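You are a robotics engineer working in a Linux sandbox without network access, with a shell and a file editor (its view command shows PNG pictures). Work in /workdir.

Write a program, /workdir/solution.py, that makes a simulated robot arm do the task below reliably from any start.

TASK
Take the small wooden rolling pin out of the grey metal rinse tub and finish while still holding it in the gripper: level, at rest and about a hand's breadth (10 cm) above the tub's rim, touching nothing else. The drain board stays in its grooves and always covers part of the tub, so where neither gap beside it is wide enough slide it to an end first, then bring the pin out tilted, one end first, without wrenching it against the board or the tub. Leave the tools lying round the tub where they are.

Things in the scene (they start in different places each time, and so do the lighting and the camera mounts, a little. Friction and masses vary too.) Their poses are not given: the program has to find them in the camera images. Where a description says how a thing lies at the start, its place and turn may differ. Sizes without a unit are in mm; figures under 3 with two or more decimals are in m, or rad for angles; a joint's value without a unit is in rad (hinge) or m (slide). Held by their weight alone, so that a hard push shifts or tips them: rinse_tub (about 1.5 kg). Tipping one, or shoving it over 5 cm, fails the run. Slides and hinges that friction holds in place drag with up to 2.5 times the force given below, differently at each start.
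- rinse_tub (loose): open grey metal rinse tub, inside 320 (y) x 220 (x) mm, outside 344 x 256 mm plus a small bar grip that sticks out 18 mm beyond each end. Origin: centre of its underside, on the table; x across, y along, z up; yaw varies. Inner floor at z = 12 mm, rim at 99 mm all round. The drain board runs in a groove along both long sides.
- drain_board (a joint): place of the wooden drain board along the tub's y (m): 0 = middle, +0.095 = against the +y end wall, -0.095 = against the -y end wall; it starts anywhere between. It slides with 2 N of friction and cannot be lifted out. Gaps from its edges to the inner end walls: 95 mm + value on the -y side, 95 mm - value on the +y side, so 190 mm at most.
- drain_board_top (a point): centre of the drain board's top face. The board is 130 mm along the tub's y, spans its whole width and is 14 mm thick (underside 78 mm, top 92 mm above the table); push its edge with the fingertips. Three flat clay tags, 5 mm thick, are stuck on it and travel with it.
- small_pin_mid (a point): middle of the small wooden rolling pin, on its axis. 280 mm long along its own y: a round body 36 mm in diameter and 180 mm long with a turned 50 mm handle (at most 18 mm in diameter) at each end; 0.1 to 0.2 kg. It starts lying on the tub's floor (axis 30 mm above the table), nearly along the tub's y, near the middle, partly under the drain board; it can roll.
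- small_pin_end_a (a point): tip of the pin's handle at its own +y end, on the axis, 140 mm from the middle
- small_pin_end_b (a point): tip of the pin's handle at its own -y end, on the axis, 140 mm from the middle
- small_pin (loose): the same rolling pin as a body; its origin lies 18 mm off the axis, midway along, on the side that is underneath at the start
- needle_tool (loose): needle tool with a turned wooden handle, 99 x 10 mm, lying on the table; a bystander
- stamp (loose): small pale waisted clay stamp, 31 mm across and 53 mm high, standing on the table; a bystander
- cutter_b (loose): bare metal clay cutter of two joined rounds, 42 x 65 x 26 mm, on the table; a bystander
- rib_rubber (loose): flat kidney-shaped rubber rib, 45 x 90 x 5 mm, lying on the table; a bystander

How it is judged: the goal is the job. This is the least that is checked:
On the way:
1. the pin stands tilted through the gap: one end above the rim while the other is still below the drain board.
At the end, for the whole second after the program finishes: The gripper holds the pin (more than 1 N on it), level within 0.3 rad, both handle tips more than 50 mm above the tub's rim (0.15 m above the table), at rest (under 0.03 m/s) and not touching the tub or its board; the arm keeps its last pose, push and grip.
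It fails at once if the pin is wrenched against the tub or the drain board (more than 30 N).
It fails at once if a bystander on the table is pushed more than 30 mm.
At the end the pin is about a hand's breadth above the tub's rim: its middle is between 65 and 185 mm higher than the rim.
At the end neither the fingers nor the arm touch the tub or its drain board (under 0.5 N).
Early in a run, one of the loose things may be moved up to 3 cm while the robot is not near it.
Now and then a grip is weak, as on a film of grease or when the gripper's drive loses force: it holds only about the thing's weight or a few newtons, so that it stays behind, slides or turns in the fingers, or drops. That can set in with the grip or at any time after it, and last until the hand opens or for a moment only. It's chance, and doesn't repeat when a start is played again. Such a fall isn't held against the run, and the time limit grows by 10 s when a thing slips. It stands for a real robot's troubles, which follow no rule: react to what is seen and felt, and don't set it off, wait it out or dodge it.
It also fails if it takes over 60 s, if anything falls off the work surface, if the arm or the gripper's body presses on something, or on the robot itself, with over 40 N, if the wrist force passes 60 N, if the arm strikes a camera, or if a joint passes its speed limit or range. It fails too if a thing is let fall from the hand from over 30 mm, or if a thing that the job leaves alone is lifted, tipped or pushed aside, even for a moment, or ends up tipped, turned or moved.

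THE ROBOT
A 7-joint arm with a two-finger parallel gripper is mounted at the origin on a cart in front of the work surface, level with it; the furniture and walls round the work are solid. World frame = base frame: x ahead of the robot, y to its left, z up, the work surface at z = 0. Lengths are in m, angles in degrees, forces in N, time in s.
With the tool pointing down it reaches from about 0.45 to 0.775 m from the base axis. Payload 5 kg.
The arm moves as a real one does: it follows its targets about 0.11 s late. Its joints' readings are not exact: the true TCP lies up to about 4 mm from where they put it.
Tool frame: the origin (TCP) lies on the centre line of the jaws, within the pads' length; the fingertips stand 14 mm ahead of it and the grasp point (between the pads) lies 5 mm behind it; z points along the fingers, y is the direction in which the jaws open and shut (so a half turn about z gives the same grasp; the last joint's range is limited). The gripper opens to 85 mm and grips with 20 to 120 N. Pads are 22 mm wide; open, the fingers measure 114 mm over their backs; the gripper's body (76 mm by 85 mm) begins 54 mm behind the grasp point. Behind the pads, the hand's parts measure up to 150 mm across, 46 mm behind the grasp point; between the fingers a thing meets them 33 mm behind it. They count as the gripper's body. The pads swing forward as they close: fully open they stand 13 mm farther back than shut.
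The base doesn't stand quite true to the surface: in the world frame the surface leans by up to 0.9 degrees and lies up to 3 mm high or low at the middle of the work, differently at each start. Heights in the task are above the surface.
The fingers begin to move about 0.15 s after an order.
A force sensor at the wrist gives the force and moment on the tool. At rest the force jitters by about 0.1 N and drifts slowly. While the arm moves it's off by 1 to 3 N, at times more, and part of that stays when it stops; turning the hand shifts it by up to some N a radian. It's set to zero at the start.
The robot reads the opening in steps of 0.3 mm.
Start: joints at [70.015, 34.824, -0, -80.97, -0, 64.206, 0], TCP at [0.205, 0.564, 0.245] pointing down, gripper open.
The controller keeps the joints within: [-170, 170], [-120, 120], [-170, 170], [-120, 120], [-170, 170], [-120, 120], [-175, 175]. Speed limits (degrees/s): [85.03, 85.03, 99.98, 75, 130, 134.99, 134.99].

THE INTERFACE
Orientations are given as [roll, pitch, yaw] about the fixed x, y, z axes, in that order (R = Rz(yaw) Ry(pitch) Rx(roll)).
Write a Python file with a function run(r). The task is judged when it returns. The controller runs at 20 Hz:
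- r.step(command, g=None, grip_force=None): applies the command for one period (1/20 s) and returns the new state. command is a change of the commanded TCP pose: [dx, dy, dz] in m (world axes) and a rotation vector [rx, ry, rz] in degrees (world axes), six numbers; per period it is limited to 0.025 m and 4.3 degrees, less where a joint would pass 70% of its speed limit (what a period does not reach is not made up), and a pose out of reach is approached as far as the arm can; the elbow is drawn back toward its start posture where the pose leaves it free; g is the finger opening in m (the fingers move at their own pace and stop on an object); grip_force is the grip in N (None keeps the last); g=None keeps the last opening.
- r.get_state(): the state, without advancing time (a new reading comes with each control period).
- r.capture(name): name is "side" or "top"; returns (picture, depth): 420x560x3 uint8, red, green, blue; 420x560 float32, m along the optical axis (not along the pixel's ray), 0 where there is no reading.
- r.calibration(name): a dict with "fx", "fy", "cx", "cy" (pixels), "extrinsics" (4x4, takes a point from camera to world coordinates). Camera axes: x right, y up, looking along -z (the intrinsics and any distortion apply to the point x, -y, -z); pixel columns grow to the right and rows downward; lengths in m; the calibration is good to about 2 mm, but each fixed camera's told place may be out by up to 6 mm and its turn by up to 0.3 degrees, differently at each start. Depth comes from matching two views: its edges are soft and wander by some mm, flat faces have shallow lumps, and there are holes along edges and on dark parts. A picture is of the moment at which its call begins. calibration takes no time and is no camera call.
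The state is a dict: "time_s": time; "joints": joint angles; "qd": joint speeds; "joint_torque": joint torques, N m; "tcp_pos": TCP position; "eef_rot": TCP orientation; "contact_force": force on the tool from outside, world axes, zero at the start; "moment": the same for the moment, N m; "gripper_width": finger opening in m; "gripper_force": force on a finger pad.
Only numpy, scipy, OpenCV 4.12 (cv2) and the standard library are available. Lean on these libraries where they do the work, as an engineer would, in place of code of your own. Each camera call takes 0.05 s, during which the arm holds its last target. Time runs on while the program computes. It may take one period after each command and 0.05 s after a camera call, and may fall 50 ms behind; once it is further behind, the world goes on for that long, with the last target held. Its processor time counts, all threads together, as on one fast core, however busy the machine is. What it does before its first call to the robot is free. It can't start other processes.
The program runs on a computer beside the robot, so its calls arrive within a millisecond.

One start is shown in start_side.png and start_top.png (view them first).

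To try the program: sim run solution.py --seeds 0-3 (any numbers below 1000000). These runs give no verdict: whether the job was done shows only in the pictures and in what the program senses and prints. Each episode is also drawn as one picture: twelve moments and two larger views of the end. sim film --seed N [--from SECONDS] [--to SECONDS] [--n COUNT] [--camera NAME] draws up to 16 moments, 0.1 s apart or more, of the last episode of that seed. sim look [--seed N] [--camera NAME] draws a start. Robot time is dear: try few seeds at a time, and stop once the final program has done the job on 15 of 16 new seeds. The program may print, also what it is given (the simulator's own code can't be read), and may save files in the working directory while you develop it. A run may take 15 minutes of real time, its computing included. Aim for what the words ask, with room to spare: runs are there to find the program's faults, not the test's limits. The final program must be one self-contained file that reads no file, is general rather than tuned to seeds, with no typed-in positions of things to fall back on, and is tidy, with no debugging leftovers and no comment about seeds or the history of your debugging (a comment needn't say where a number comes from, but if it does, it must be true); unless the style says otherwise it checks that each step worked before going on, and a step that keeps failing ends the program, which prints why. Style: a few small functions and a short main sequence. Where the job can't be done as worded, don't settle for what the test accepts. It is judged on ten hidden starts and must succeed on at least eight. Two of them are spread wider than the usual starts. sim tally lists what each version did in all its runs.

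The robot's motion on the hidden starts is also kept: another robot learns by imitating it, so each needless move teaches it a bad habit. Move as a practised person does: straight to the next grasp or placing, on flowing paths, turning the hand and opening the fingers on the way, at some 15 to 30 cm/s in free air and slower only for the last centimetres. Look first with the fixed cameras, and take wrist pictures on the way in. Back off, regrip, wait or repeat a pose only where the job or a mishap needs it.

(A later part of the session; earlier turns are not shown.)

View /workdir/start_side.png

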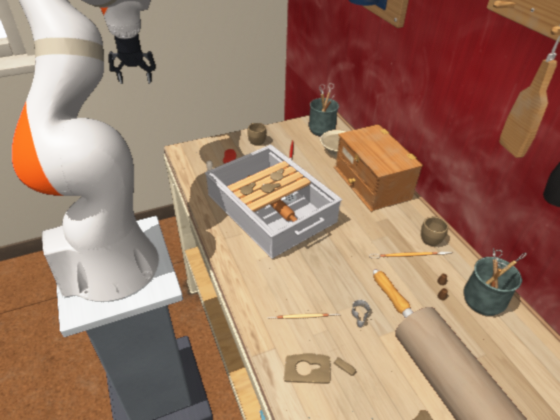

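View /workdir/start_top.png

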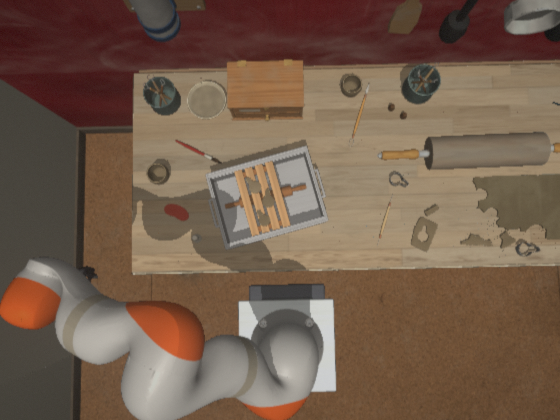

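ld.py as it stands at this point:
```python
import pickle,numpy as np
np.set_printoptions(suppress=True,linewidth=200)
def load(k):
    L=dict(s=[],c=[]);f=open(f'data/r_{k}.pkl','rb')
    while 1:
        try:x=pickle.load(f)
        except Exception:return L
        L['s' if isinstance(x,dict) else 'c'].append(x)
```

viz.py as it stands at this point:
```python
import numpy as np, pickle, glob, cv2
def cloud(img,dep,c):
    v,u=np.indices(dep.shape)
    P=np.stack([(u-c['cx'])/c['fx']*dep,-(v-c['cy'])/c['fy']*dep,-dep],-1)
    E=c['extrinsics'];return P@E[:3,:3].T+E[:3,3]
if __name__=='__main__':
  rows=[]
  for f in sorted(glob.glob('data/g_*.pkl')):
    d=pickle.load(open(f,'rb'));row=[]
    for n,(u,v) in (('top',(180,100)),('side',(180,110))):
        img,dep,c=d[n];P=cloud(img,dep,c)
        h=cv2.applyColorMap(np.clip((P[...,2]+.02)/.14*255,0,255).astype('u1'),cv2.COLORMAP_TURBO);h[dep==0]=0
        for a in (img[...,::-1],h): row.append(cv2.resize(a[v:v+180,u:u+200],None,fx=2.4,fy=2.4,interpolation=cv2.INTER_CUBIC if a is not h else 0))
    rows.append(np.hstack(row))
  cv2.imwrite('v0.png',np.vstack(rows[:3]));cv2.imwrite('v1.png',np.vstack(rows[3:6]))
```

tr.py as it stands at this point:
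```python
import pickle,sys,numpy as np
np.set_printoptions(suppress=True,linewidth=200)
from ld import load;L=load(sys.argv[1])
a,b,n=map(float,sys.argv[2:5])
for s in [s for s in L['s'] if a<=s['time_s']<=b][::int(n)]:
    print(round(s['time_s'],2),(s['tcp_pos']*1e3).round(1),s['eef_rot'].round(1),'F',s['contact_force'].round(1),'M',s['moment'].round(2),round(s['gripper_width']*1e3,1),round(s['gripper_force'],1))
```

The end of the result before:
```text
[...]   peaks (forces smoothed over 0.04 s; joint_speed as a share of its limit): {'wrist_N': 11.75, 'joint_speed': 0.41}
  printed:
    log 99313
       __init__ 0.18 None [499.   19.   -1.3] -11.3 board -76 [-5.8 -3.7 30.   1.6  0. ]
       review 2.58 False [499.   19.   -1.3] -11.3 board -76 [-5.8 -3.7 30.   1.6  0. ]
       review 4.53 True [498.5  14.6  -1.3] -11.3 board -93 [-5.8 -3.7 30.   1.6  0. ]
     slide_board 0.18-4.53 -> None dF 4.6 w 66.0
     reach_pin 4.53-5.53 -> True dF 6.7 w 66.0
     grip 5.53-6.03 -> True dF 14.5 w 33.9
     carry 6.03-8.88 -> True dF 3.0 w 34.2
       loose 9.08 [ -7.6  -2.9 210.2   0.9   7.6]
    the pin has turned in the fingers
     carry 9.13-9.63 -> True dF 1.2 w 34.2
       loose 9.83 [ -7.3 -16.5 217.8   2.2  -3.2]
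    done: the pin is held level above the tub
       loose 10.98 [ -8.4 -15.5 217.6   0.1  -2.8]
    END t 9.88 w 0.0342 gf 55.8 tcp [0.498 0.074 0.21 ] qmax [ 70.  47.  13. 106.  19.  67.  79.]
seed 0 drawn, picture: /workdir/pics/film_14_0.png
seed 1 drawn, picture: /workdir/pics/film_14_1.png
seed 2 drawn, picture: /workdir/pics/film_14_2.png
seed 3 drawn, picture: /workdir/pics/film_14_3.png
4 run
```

```bash
cd /workdir; cat > show.py <<'E'
import sys,cv2,numpy as np
from ld import load
from viz import cloud
rows=[]
for a in sys.argv[1:]:
    k,i=a.split(':');i=int(i);C=load(k)['c'];row=[]
    for t,n,img,dep,c in (C[i],C[i+1]):
        P=cloud(img,dep,c);u,v=150,70
        h=cv2.applyColorMap(np.clip((P[...,2]+.02)/.3*255,0,255).astype('u1'),cv2.COLORMAP_TURBO);h[dep==0]=0
        row+=[cv2.resize(a[v:v+210,u:u+230],None,fx=2,fy=2,interpolation=0) for a in(img[...,::-1],h)]
    rows.append(np.hstack(row))
cv2.imwrite('v0.png',np.vstack(rows))
E
python3 show.py 58932:2 48845:-2 54814:-2 99313:6; python3 tr.py 58932 3.5 4 1; echo; python3 tr.py 54814 3.1 7 1; echo; python3 tr.py 99313 3.1 6.2 1; echo; python3 tr.py 48845 4.3 7.5 2
```

View /workdir/v0.png

```text
3.54 [500.  -53.5 137.6] [-179.6  -17.2   63.2] F [ 1.2 -0.1  0.2] M [-0.31  0.13 -0.01] 66.0 0.0
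3.59 [500.7 -52.8 131. ] [-179.6  -17.2   63.2] F [ 0.1 -0.5  0.2] M [-0.31  0.14 -0.  ] 66.0 0.0
3.64 [501.3 -52.  124.3] [-179.6  -17.2   63.2] F [-0.2 -1.1  0.6] M [-0.31  0.14 -0.  ] 66.0 0.0
3.69 [501.8 -51.1 117.7] [-179.6  -17.2   63.2] F [-0.2 -0.8  0.5] M [-0.3   0.14 -0.  ] 66.0 0.0
3.74 [502.3 -50.1 111.1] [-179.6  -17.2   63.2] F [ 0.  -0.8 -0.1] M [-0.3   0.14 -0.  ] 66.0 0.0
3.79 [502.8 -49.1 104.5] [-179.6  -17.2   63.2] F [-0.4  0.1 -0.2] M [-0.3   0.14 -0.  ] 66.0 0.0
3.84 [503.3 -48.2  98.4] [-179.6  -17.2   63.2] F [-0.4  0.  -0.2] M [-0.31  0.14  0.  ] 66.0 0.0

3.12 [540.6  82.3 111.9] [-179.1   17.1   84.3] F [0.9 0.3 0.4] M [ 0.32 -0.06 -0.  ] 66.0 0.0
3.17 [540.5  81.2 105.1] [-179.1   17.1   84.3] F [0.4 0.8 0.4] M [ 0.32 -0.06 -0.  ] 66.0 0.0
3.22 [540.3  80.2  98.3] [-179.1   17.1   84.3] F [ 0.9  0.9 -0.6] M [ 0.33 -0.06 -0.  ] 66.0 0.0
3.27 [540.   79.2  91.8] [-179.1   17.1   84.3] F [ 0.6  0.9 -1.3] M [ 0.34 -0.06 -0.  ] 66.0 0.0
3.32 [539.8  78.3  86.4] [-179.1   17.1   84.3] F [ 0.2  0.6 -1.7] M [ 0.35 -0.06 -0.01] 66.0 0.0
3.37 [539.6  77.8  82.5] [-179.1   17.1   84.3] F [-0.1  0.4 -1.5] M [ 0.34 -0.05 -0.  ] 66.0 0.0
3.42 [539.5  77.3  80. ] [-179.1   17.1   84.3] F [ 0.8  1.  -0.5] M [ 0.35 -0.06 -0.01] 66.0 0.0
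3.47 [539.5  76.8  78.8] [-179.1   17.1   84.3] F [ 0.4  1.6 -0.3] M [ 0.38 -0.06 -0.  ] 66.0 0.0
3.52 [539.3  75.5  78.3] [-179.1   17.1   84.3] F [-0.2  2.  -0.1] M [ 0.4  -0.06 -0.01] 66.0 0.0
3.57 [539.1  72.9  78.2] [-179.1   17.1   84.3] F [ 0.1  2.2 -0.6] M [ 0.41 -0.07  0.  ] 66.0 0.0
3.62 [538.7  68.6  78.2] [-179.1   17.1   84.3] F [ 0.8  1.9 -0.6] M [ 0.39 -0.06 -0.01] 66.0 0.0
3.67 [538.1  63.   78.2] [-179.1   17.1   84.3] F [-0.   1.7 -0.5] M [ 0.37 -0.06 -0.01] 66.0 0.0
3.72 [537.5  56.6  78.2] [-179.1   17.1   84.3] F [-0.6  2.5  1.1] M [ 1.32 -0.03 -0.04] 66.0 3.3
3.77 [536.9  50.2  78.2] [-179.1   17.1   84.3] F [0.3 6.2 0.5] M [ 1.2   0.06 -0.09] 66.0 2.1
3.82 [536.1  43.5  78.2] [-179.1   17.1   84.3] F [0.2 5.3 0.5] M [ 1.16  0.11 -0.1 ] 66.0 2.0
3.87 [535.4  36.8  78.2] [-179.1   17.1   84.3] F [-0.9  4.7 -0. ] M [ 1.12  0.14 -0.11] 66.0 2.0
3.92 [534.7  30.6  78.2] [-179.1   17.1   84.3] F [-1.5  4.3 -0.3] M [ 1.07  0.14 -0.11] 66.0 1.9
3.97 [534.2  25.6  78.3] [-179.1   17.1   84.3] F [-1.   3.7 -0.7] M [ 1.03  0.14 -0.1 ] 66.0 1.9
4.02 [533.8  22.1  78.3] [-179.1   17.1   84.3] F [-0.9  3.8  0. ] M [ 1.03  0.14 -0.09] 66.0 1.8
4.07 [533.7  19.8  78.3] [-179.1   17.1   84.3] F [-0.2  4.6  0.7] M [ 1.05  0.09 -0.08] 66.0 1.8
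4.12 [533.4  18.3  78.3] [-179.1   17.1   84.3] F [0.1 4.6 1. ] M [ 1.05  0.06 -0.08] 66.0 1.8
4.17 [533.3  17.   78.3] [-179.1   17.1   84.3] F [-0.3  4.8  0.9] M [ 1.06  0.07 -0.08] 66.0 1.8
4.22 [533.2  15.7  78.3] [-179.1   17.1   84.3] F [-0.1  4.6  1. ] M [ 1.05  0.08 -0.08] 66.0 1.8
4.27 [533.1  14.6  78.3] [-179.1   17.1   84.3] F [0.  4.7 1.1] M [ 1.05  0.09 -0.09] 66.0 1.8
4.32 [533.   13.3  78.3] [-179.1   17.1   84.3] F [-0.   4.8  1. ] M [ 1.05  0.09 -0.09] 66.0 1.8
4.37 [532.8  12.1  78.3] [-179.1   17.1   84.3] F [-0.1  4.7  1.6] M [ 1.05  0.1  -0.09] 66.0 1.8
4.42 [532.7  10.9  78.2] [-179.1   17.1   84.3] F [-0.3  4.8  1.3] M [ 1.05  0.1  -0.09] 66.0 1.8
4.47 [532.6   9.7  78.3] [-179.1   17.1   84.3] F [-0.4  5.   1.1] M [ 1.04  0.12 -0.1 ] 66.0 1.8
4.52 [532.4   8.5  78.3] [-179.1   17.1   84.3] F [-0.1  4.9  1.2] M [ 1.05  0.12 -0.1 ] 66.0 1.8
4.57 [532.3   7.3  78.3] [-179.1   17.1   84.3] F [-0.2  4.9  1.2] M [ 1.05  0.13 -0.1 ] 66.0 1.8
4.62 [532.1   6.   78.3] [-179.1   17.1   84.3] F [-0.3  4.9  1.3] M [ 1.05  0.13 -0.1 ] 66.0 1.7
4.67 [532.    4.8  78.3] [-179.1   17.1   84.3] F [-0.4  4.6  1. ] M [ 1.05  0.14 -0.1 ] 66.0 1.7
4.72 [531.9   3.6  78.3] [-179.1   17.1   84.3] F [-0.4  4.7  1.2] M [ 1.05  0.15 -0.11] 66.0 1.7
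4.77 [531.8   2.4  78.3] [-179.1   17.1   84.3] F [-0.5  4.9  1.3] M [ 1.05  0.15 -0.11] 66.0 1.7
4.82 [531.6   1.2  78.3] [-179.1   17.1   84.3] F [-0.6  5.   1.1] M [ 1.05  0.16 -0.12] 66.0 1.7
4.87 [531.5   0.   78.3] [-179.1   17.1   84.3] F [-0.4  5.   1.3] M [ 1.05  0.16 -0.11] 66.0 1.7
4.92 [531.4  -1.3  78.3] [-179.1   17.1   84.3] F [-0.8  4.8  1.1] M [ 1.04  0.16 -0.11] 66.0 1.7
5.07 [531.3  -3.   78.3] [-179.1   17.1   84.3] F [0.1 5.8 1.3] M [ 1.31  0.01 -0.06] 66.0 2.5
5.12 [531.3  -2.7  78.3] [-179.1   17.1   84.3] F [0.1 2.4 1.2] M [ 0.69  0.03 -0.04] 66.0 1.0
5.17 [531.3  -1.7  78.2] [-179.1   17.1   84.3] F [ 0.2 -0.8  0.4] M [ 0.26 -0.05  0.  ] 66.0 0.0
5.22 [531.6   0.8  78. ] [-179.1   17.1   84.3] F [ 0.3 -0.4  0.2] M [ 0.26 -0.04 -0.01] 66.0 0.0
5.27 [532.    5.   77.8] [-179.1   17.1   84.4] F [ 0.5 -0.5 -0.4] M [ 0.27 -0.04 -0.  ] 66.0 0.0
5.32 [532.7  10.5  77.4] [-179.1   17.1   84.4] F [-0.2 -0.2  0.6] M [ 0.3  -0.05 -0.  ] 66.0 0.0
5.37 [533.3  16.8  76.8] [-179.1   17.1   84.5] F [0.2 0.2 0.4] M [ 0.32 -0.05 -0.01] 66.0 0.0
5.42 [534.   23.5  75.8] [-179.1   17.1   84.5] F [0.4 0.7 0.5] M [ 0.33 -0.05 -0.01] 66.0 0.0
5.47 [534.7  29.6  73.7] [-179.1   17.1   84.6] F [0.4 2.5 2.1] M [ 0.39 -0.06 -0.01] 66.0 0.0
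5.52 [535.1  34.   69.5] [-179.1   17.1   84.6] F [0.5 3.6 1.9] M [ 0.46 -0.06  0.  ] 66.0 0.0
5.57 [535.2  35.4  64.3] [-179.1   17.1   84.7] F [1.9 2.8 0.5] M [ 0.42 -0.06 -0.  ] 66.0 0.0
5.62 [534.9  34.8  59.1] [-179.1   17.1   84.7] F [ 0.2  1.6 -0.7] M [ 0.35 -0.06 -0.01] 66.0 0.0
5.67 [534.6  33.8  54.9] [-179.1   17.1   84.7] F [ 0.4  0.4 -0.9] M [ 0.34 -0.05 -0.01] 66.0 0.0
5.72 [534.4  32.9  51.8] [-179.1   17.1   84.7] F [-0.   0.7 -0.7] M [ 0.33 -0.05 -0.01] 66.0 0.0
5.77 [534.4  32.2  49.1] [-179.1   17.1   84.7] F [ 0.4  1.  -0. ] M [ 0.33 -0.05 -0.01] 66.0 0.0
5.82 [534.2  31.4  46.7] [-179.1   17.1   84.7] F [ 0.1  0.8 -0.1] M [ 0.33 -0.06 -0.  ] 66.0 0.0
5.87 [534.2  30.7  44.4] [-179.1   17.1   84.6] F [0.6 0.7 0.2] M [ 0.33 -0.05  0.  ] 66.0 0.0
5.92 [534.1  30.1  42.1] [-179.1   17.1   84.6] F [ 0.   1.1 -0.1] M [ 0.33 -0.05 -0.01] 66.0 0.0
5.97 [534.   29.3  39.7] [-179.1   17.1   84.6] F [-0.2  0.7  0. ] M [ 0.33 -0.05 -0.01] 66.0 0.0
6.02 [533.9  28.6  37.4] [-179.1   17.1   84.7] F [0.3 1.1 0.1] M [ 0.33 -0.05 -0.  ] 66.0 0.0
6.07 [533.8  28.   35.2] [-179.1   17.1   84.6] F [0.7 0.3 0.2] M [ 0.34 -0.06 -0.  ] 66.0 0.0
6.12 [533.7  27.4  33.6] [-179.1   17.1   84.6] F [ 0.4  0.9 -0.6] M [ 0.33 -0.05 -0.  ] 66.0 0.0
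6.17 [533.6  27.1  32.7] [-179.1   17.1   84.6] F [ 0.4  0.6 -0.3] M [ 0.32 -0.05 -0.01] 66.0 0.0
6.22 [533.6  27.1  32.4] [-179.1   17.1   84.6] F [0.3 0.9 0.2] M [ 0.33 -0.05 -0.  ] 66.0 0.0
6.27 [533.6  27.   32.3] [-179.1   17.1   84.6] F [0.3 0.8 0. ] M [ 0.32 -0.06 -0.  ] 60.3 0.0
6.32 [533.6  27.1  32.3] [-179.1   17.1   84.7] F [ 0.2  0.7 -0. ] M [ 0.34 -0.05  0.  ] 52.8 0.0
6.37 [533.6  27.   32.2] [-179.1   17.1   84.6] F [0.2 0.7 0. ] M [ 0.33 -0.05 -0.01] 45.3 0.0
6.42 [533.7  27.1  32.3] [-179.1   17.1   84.6] F [0.7 0.9 0.2] M [ 0.32 -0.12  0.02] 37.9 0.2
6.47 [533.7  27.1  32.5] [-179.1   17.1   84.6] F [-1.6  3.  11.9] M [ 0.08  0.49 -0.13] 34.2 58.3
6.52 [533.7  27.1  32.5] [-179.1   17.1   84.6] F [-1.1  2.2  8.7] M [ 0.11  0.37 -0.11] 34.2 58.7
6.57 [533.7  27.1  32.7] [-179.1   17.1   84.6] F [ 0.2  0.9 -1.4] M [ 0.42 -0.06 -0.  ] 34.2 59.7
6.62 [533.6  27.   33. ] [-179.1   17.1   84.6] F [ 0.3  0.9 -1.5] M [ 0.42 -0.06 -0.01] 34.2 59.7
6.67 [533.6  27.2  33.5] [-179.1   17.    84.7] F [ 0.2  1.2 -1.3] M [ 0.45 -0.06  0.  ] 34.2 59.7
6.72 [533.6  27.1  34.2] [-179.1   16.7   84.7] F [-0.   0.7 -1.6] M [ 0.44 -0.06 -0.01] 34.2 59.7
6.77 [533.5  27.2  35.5] [-179.1   16.3   84.7] F [ 0.3  1.2 -1.9] M [ 0.44 -0.06 -0.01] 34.2 59.7
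6.82 [533.6  27.1  37.5] [-179.1   15.5   84.7] F [ 0.4  1.5 -2.9] M [ 0.42 -0.06 -0.  ] 34.2 59.7
6.87 [533.5  26.9  40.2] [-179.1   14.6   84.6] F [ 1.   1.4 -1.7] M [ 0.37 -0.06 -0.01] 34.2 59.7
6.92 [533.6  26.7  43.2] [-179.1   13.5   84.6] F [-0.5  1.1 -1.6] M [ 0.33 -0.05 -0.  ] 34.2 59.7
6.97 [533.7  26.5  46.3] [-179.1   12.3   84.6] F [-0.4  1.  -0.5] M [ 0.29 -0.05 -0.01] 34.2 59.7

3.13 [496.3  42.  112.8] [179.3  16.9  78.5] F [-0.5  0.2 -0.2] M [ 0.31 -0.05  0.  ] 66.0 0.0
3.18 [496.2  40.9 106. ] [179.3  16.9  78.5] F [-0.4  0.1 -0.5] M [ 0.31 -0.05  0.  ] 66.0 0.0
3.23 [496.1  39.9  99.1] [179.3  16.9  78.5] F [ 0.  -0.7 -0.6] M [ 0.31 -0.04  0.  ] 66.0 0.0
3.28 [495.9  38.9  92.5] [179.3  16.9  78.5] F [ 0.6 -0.3 -1.4] M [ 0.33 -0.04  0.  ] 66.0 0.0
3.33 [495.8  38.1  87. ] [179.3  16.9  78.5] F [ 0.2 -1.  -1.9] M [ 0.32 -0.05  0.01] 66.0 0.0
3.38 [495.7  37.5  83.1] [179.3  16.9  78.5] F [-0.6 -0.6 -1.6] M [ 0.32 -0.05  0.  ] 66.0 0.0
3.43 [495.6  37.   80.6] [179.3  16.9  78.5] F [-0.6  0.2 -1.1] M [ 0.34 -0.05  0.  ] 66.0 0.0
3.48 [495.5  36.5  79.3] [179.3  16.9  78.6] F [ 0.1  1.  -0.7] M [ 0.37 -0.06  0.  ] 66.0 0.0
3.53 [495.3  35.2  78.8] [179.3  16.9  78.6] F [-0.   1.6 -0.6] M [ 0.38 -0.06  0.01] 66.0 0.0
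3.58 [494.8  32.4  78.7] [179.3  16.9  78.6] F [-0.3  1.6 -0.2] M [ 0.39 -0.06  0.01] 66.0 0.0
3.63 [494.   28.1  78.6] [179.3  16.9  78.6] F [ 0.4  0.3 -0.4] M [ 0.34 -0.05  0.01] 66.0 0.0
3.68 [493.   23.3  78.6] [179.3  16.9  78.6] F [-0.  -0.5  0.1] M [ 0.28 -0.03  0.01] 66.0 0.0
3.73 [492.2  19.3  78.6] [179.3  16.9  78.5] F [-0.7  1.5  0.4] M [ 0.68 -0.01 -0.02] 66.0 0.9
3.78 [491.6  16.5  78.6] [179.3  16.9  78.5] F [ 0.   1.7 -0.1] M [ 0.76 -0.04 -0.02] 66.0 1.2
3.83 [491.3  14.6  78.6] [179.3  16.8  78.5] F [ 0.1  2.6 -0.4] M [ 0.81 -0.04 -0.02] 66.0 1.2
3.88 [491.1  13.3  78.6] [179.3  16.8  78.5] F [ 0.1  2.6 -0.3] M [ 0.8  -0.11  0.  ] 66.0 1.2
3.93 [490.8  12.   78.6] [179.3  16.8  78.5] F [0.4 2.9 0. ] M [ 0.8  -0.11  0.  ] 66.0 1.2
3.98 [490.5  10.7  78.6] [179.3  16.8  78.5] F [ 0.3  2.4 -0.1] M [ 0.81 -0.1  -0.  ] 66.0 1.2
4.03 [490.3   9.5  78.6] [179.3  16.8  78.5] F [ 0.4  2.4 -0.3] M [ 0.82 -0.1  -0.01] 66.0 1.2
4.08 [490.    8.3  78.6] [179.3  16.8  78.6] F [ 0.1  2.7 -0.2] M [ 0.82 -0.1  -0.01] 66.0 1.2
4.13 [489.8   7.1  78.6] [179.3  16.8  78.5] F [ 0.3  2.6 -0.6] M [ 0.83 -0.09 -0.01] 66.0 1.2
4.18 [489.5   5.8  78.6] [179.3  16.8  78.5] F [ 0.3  2.7 -0.8] M [ 0.83 -0.08 -0.01] 66.0 1.2
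4.23 [489.3   4.6  78.6] [179.3  16.8  78.5] F [ 0.4  2.7 -0.6] M [ 0.83 -0.08 -0.01] 66.0 1.3
4.28 [489.1   3.4  78.6] [179.3  16.8  78.5] F [ 0.2  2.7 -0.6] M [ 0.84 -0.07 -0.02] 66.0 1.3
4.33 [488.9   2.3  78.5] [179.3  16.8  78.6] F [ 0.6  4.6 -0.8] M [ 1.28 -0.21  0.02] 66.0 2.4
4.38 [488.7   1.1  78.6] [179.3  16.8  78.6] F [ 0.5  4.9 -0.5] M [ 1.33 -0.2   0.01] 66.0 2.5
4.43 [488.4  -0.1  78.5] [179.3  16.8  78.6] F [ 0.6  4.8 -0.5] M [ 1.31 -0.22  0.02] 66.0 2.5
4.58 [488.1  -2.   78.5] [179.3  16.8  78.6] F [ 0.7  4.3 -0.8] M [ 1.26 -0.22  0.03] 66.0 2.4
4.63 [488.1  -1.7  78.5] [179.3  16.8  78.6] F [-0.   1.1 -0.6] M [ 0.63 -0.13  0.02] 66.0 0.9
4.68 [488.3  -0.7  78.5] [179.3  16.9  78.6] F [-0.3 -1.3  0. ] M [ 0.24 -0.03 -0.  ] 66.0 0.0
4.73 [488.7   1.7  78.2] [179.3  16.9  78.7] F [-0.2 -1.3 -0.5] M [ 0.23 -0.04  0.  ] 66.0 0.0
4.78 [489.5   5.8  77.9] [179.3  16.9  78.9] F [-0.4 -1.7 -0.3] M [ 0.25 -0.03  0.  ] 66.0 0.0
4.83 [490.6  11.2  77.5] [179.3  16.9  79.1] F [-0.5  0.2 -0.8] M [ 0.28 -0.04  0.  ] 66.0 0.0
4.88 [491.8  17.4  76.6] [179.3  16.9  79.4] F [-0.   1.   0.5] M [ 0.3  -0.03  0.  ] 66.0 0.0
4.93 [493.1  23.3  74.6] [179.3  16.9  79.7] F [0.2 1.9 1.1] M [ 0.38 -0.05  0.  ] 66.0 0.0
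4.98 [494.   27.6  70.6] [179.3  16.8  79.9] F [0.2 2.8 0.8] M [ 0.43 -0.05  0.  ] 66.0 0.0
5.03 [494.4  29.   65.3] [179.3  16.8  80.1] F [ 0.5  1.7 -1. ] M [ 0.4  -0.05  0.01] 66.0 0.0
5.08 [494.2  28.4  59.9] [179.3  16.9  80.1] F [ 0.3 -0.2 -1.1] M [ 0.35 -0.04  0.01] 66.0 0.0
5.13 [494.   27.4  55.6] [179.3  16.9  80.1] F [ 0.5 -0.1 -1.2] M [ 0.33 -0.04  0.01] 66.0 0.0
5.18 [493.9  26.5  52.4] [179.3  16.9  80.1] F [-0.3 -0.4 -0.8] M [ 0.32 -0.04  0.  ] 66.0 0.0
5.23 [493.8  25.7  49.7] [179.3  16.9  80.1] F [-0.2 -0.8 -0.3] M [ 0.32 -0.04  0.  ] 66.0 0.0
5.28 [493.7  25.   47.3] [179.3  16.9  80.1] F [-0.1 -0.1 -0.9] M [ 0.32 -0.03  0.  ] 66.0 0.0
5.33 [493.6  24.3  44.9] [179.3  16.9  80.1] F [ 0.1  0.1 -0.1] M [ 0.31 -0.03  0.  ] 66.0 0.0
5.38 [493.5  23.6  42.5] [179.3  16.9  80.1] F [ 0.4  0.  -0. ] M [ 0.31 -0.04  0.01] 66.0 0.0
5.43 [493.4  22.9  40.2] [179.3  16.9  80.1] F [0.  0.1 0.1] M [ 0.32 -0.04  0.01] 66.0 0.0
5.48 [493.4  22.2  37.9] [179.3  16.9  80.1] F [-0.2  0.1 -0.2] M [ 0.32 -0.04  0.01] 66.0 0.0
5.53 [493.2  21.5  35.6] [179.3  16.9  80.1] F [-0.   0.  -0.9] M [ 0.32 -0.04  0.  ] 66.0 0.0
5.58 [493.1  21.   33.9] [179.3  16.9  80.1] F [-0.  -0.2 -1. ] M [ 0.32 -0.04  0.  ] 66.0 0.0
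5.63 [493.1  20.7  33.1] [179.3  16.9  80.1] F [-0.  -0.2 -0.6] M [ 0.31 -0.03  0.01] 66.0 0.0
5.68 [493.1  20.6  32.8] [179.3  16.9  80.1] F [-0.1 -0.  -0.4] M [ 0.31 -0.03  0.01] 66.0 0.0
5.73 [493.2  20.6  32.7] [179.3  16.9  80.1] F [-0.1 -0.  -0.3] M [ 0.32 -0.04  0.01] 60.3 0.0
5.78 [493.2  20.7  32.6] [179.3  16.9  80.1] F [ 0.  -0.1 -0.4] M [ 0.31 -0.04  0.01] 52.8 0.0
5.83 [493.2  20.7  32.6] [179.3  16.9  80.1] F [ 0.1 -0.1 -0.3] M [ 0.31 -0.04  0.  ] 45.3 0.0
5.88 [493.2  20.7  32.6] [179.3  16.9  80.1] F [-0.   0.2 -0.3] M [ 0.32 -0.04  0.01] 37.9 0.0
5.93 [493.2  20.6  32.8] [179.3  16.9  80.1] F [-2.2  2.5 13.2] M [ 0.01  0.53 -0.13] 34.2 58.2
5.98 [493.2  20.7  32.9] [179.3  16.9  80.1] F [-1.7  1.5  9. ] M [ 0.04  0.43 -0.1 ] 34.2 58.6
6.03 [493.2  20.7  33. ] [179.3  16.9  80.1] F [-0.2  0.  -2.5] M [ 0.45 -0.05  0.  ] 33.9 59.7
6.08 [493.1  20.6  33.5] [179.3  16.9  80.1] F [-0.1  0.1 -2.5] M [ 0.45 -0.05 -0.02] 33.9 59.7
6.13 [493.1  20.8  34. ] [179.3  16.8  80.1] F [ 0.1  0.2 -2.5] M [ 0.46 -0.06  0.  ] 33.9 59.7
6.18 [493.2  21.2  34.8] [179.3  16.6  80.1] F [ 0.2 -0.  -2.8] M [ 0.44 -0.06  0.01] 33.9 59.6

4.33 [492.5  69.9  39.4] [-179.8  -17.5   96.9] F [-1.5 -0.   0.7] M [-0.33  0.    0.01] 66.0 0.0
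4.42 [492.4  71.2  35.5] [-179.8  -17.5   96.9] F [-1.6  0.2 -0.2] M [-0.33  0.01  0.01] 66.0 0.0
4.53 [492.3  71.5  34.3] [-179.8  -17.5   96.9] F [-1.2  0.1  0.6] M [-0.33  0.    0.01] 66.0 0.0
4.62 [492.3  71.6  34.2] [-179.8  -17.5   96.9] F [-1.2 -0.1  0.7] M [-0.33  0.    0.02] 52.8 0.0
4.72 [492.3  71.5  34.2] [-179.8  -17.5   96.9] F [-1.1 -0.1  0.7] M [-0.33  0.    0.02] 37.9 0.0
4.83 [492.4  71.6  34.4] [-179.8  -17.5   96.9] F [-3.  -1.6  9.9] M [-0.06  0.44  0.16] 34.2 58.6
4.92 [492.3  71.5  35. ] [-179.8  -17.5   96.9] F [-1.2  0.2 -0.7] M [-0.46 -0.02  0.01] 34.2 59.6
5.03 [492.5  70.1  36.1] [-179.8  -17.3   96.9] F [-1.2  0.8 -1.3] M [-0.42 -0.    0.01] 34.2 59.6
5.12 [493.1  64.6  38.7] [-179.8  -16.7   96.9] F [-2.5  0.6 -1.9] M [-0.41 -0.01  0.01] 34.2 59.6
5.22 [494.3  55.1  43.2] [-179.8  -15.5   96.9] F [-0.5 -0.7 -0.8] M [-0.42 -0.01  0.01] 34.2 59.6
5.33 [495.4  44.8  48.1] [-179.7  -14.2   96.9] F [-2.6  6.8 -2.9] M [ 1.12  0.23 -0.  ] 34.2 61.5
5.42 [496.7  34.3  53.2] [-179.7  -12.9   96.9] F [-2.5  6.5 -2.9] M [ 0.98  0.2  -0.01] 34.2 61.5
5.53 [498.   24.   58.4] [-179.7  -11.4   96.9] F [-2.3  5.7 -1.8] M [0.97 0.19 0.  ] 34.2 61.5
5.62 [499.1  14.9  64. ] [-179.7   -9.7   96.9] F [-2.5  5.6 -2.5] M [0.95 0.17 0.  ] 34.2 61.5
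5.72 [500.    7.7  69.8] [-179.7   -7.8   96.9] F [-1.3  3.9 -2. ] M [ 0.88  0.16 -0.01] 34.2 61.6
5.83 [500.4   4.1  75.7] [-179.7   -5.6   96.9] F [-1.8  5.3 -2.2] M [ 1.04  0.17 -0.01] 34.2 61.6
5.92 [500.8   2.6  80.6] [-179.8   -3.7   97. ] F [-1.6  6.3 -1.6] M [ 1.13  0.18 -0.  ] 34.2 61.6
6.03 [501.    1.1  84.1] [-179.8   -2.4   96.9] F [-1.1  0.  -0.8] M [-0.13  0.01  0.  ] 34.2 61.8
6.12 [501.2  -0.2  87.3] [-179.8   -1.2   96.9] F [-1.4  0.5 -1.4] M [-0.07  0.03  0.  ] 34.2 61.8
6.22 [501.4  -2.3  90.5] [-179.8   -0.1   96.9] F [-1.7  0.  -1.5] M [-0.02  0.03  0.  ] 34.2 61.9
6.33 [502.   -6.5  94. ] [-179.8    1.    97. ] F [-1.9  0.4 -0.7] M [ 0.02  0.04 -0.  ] 34.2 61.9
6.42 [502.8 -13.2  97.4] [-179.8    1.8   96.9] F [-1.9  0.  -2.1] M [-0.    0.04 -0.  ] 34.2 61.9
6.53 [503.8 -20.8 101.1] [-179.8    2.7   96.9] F [-1.9 -0.4 -2.1] M [0.04 0.04 0.  ] 34.2 61.9
6.62 [504.9 -30.3 106.2] [-179.8    3.8   96.9] F [-1.6 -0.1 -1.7] M [0.03 0.04 0.  ] 34.2 61.9
6.72 [506.1 -40.  112.4] [-179.8    5.2   96.9] F [-0.8 -0.2 -1.6] M [ 0.09  0.04 -0.01] 34.2 61.9
6.83 [507.4 -50.5 120.1] [-179.8    6.9   97. ] F [-0.5 -0.2 -2. ] M [ 0.14  0.04 -0.01] 34.2 61.9
6.92 [508.9 -62.6 129.7] [-179.8    9.    97. ] F [-2.2  0.2 -1.1] M [ 0.17  0.05 -0.  ] 34.2 61.9
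7.03 [510.5 -74.8 140.5] [-179.8   11.1   97. ] F [-1.2 -0.3 -2.5] M [ 0.22  0.06 -0.01] 34.2 61.9
7.12 [511.9 -86.4 154.6] [-179.7   12.4   97. ] F [-1.8  0.7 -3.3] M [ 0.26  0.06 -0.  ] 34.2 61.9
7.22 [512.9 -93.2 174.3] [-179.7   11.6   97. ] F [-0.9 -0.5 -1. ] M [ 0.12  0.04 -0.  ] 34.2 61.9
7.33 [512.7 -91.3 190.1] [-179.7    8.1   97. ] F [-0.3 -0.5  0.5] M [ 0.07  0.03 -0.  ] 34.2 61.9
7.42 [511.7 -83.7 197.7] [-179.7    3.7   97.1] F [-1.9  0.1 -0.1] M [ 0.01  0.03 -0.  ] 34.2 61.9
```

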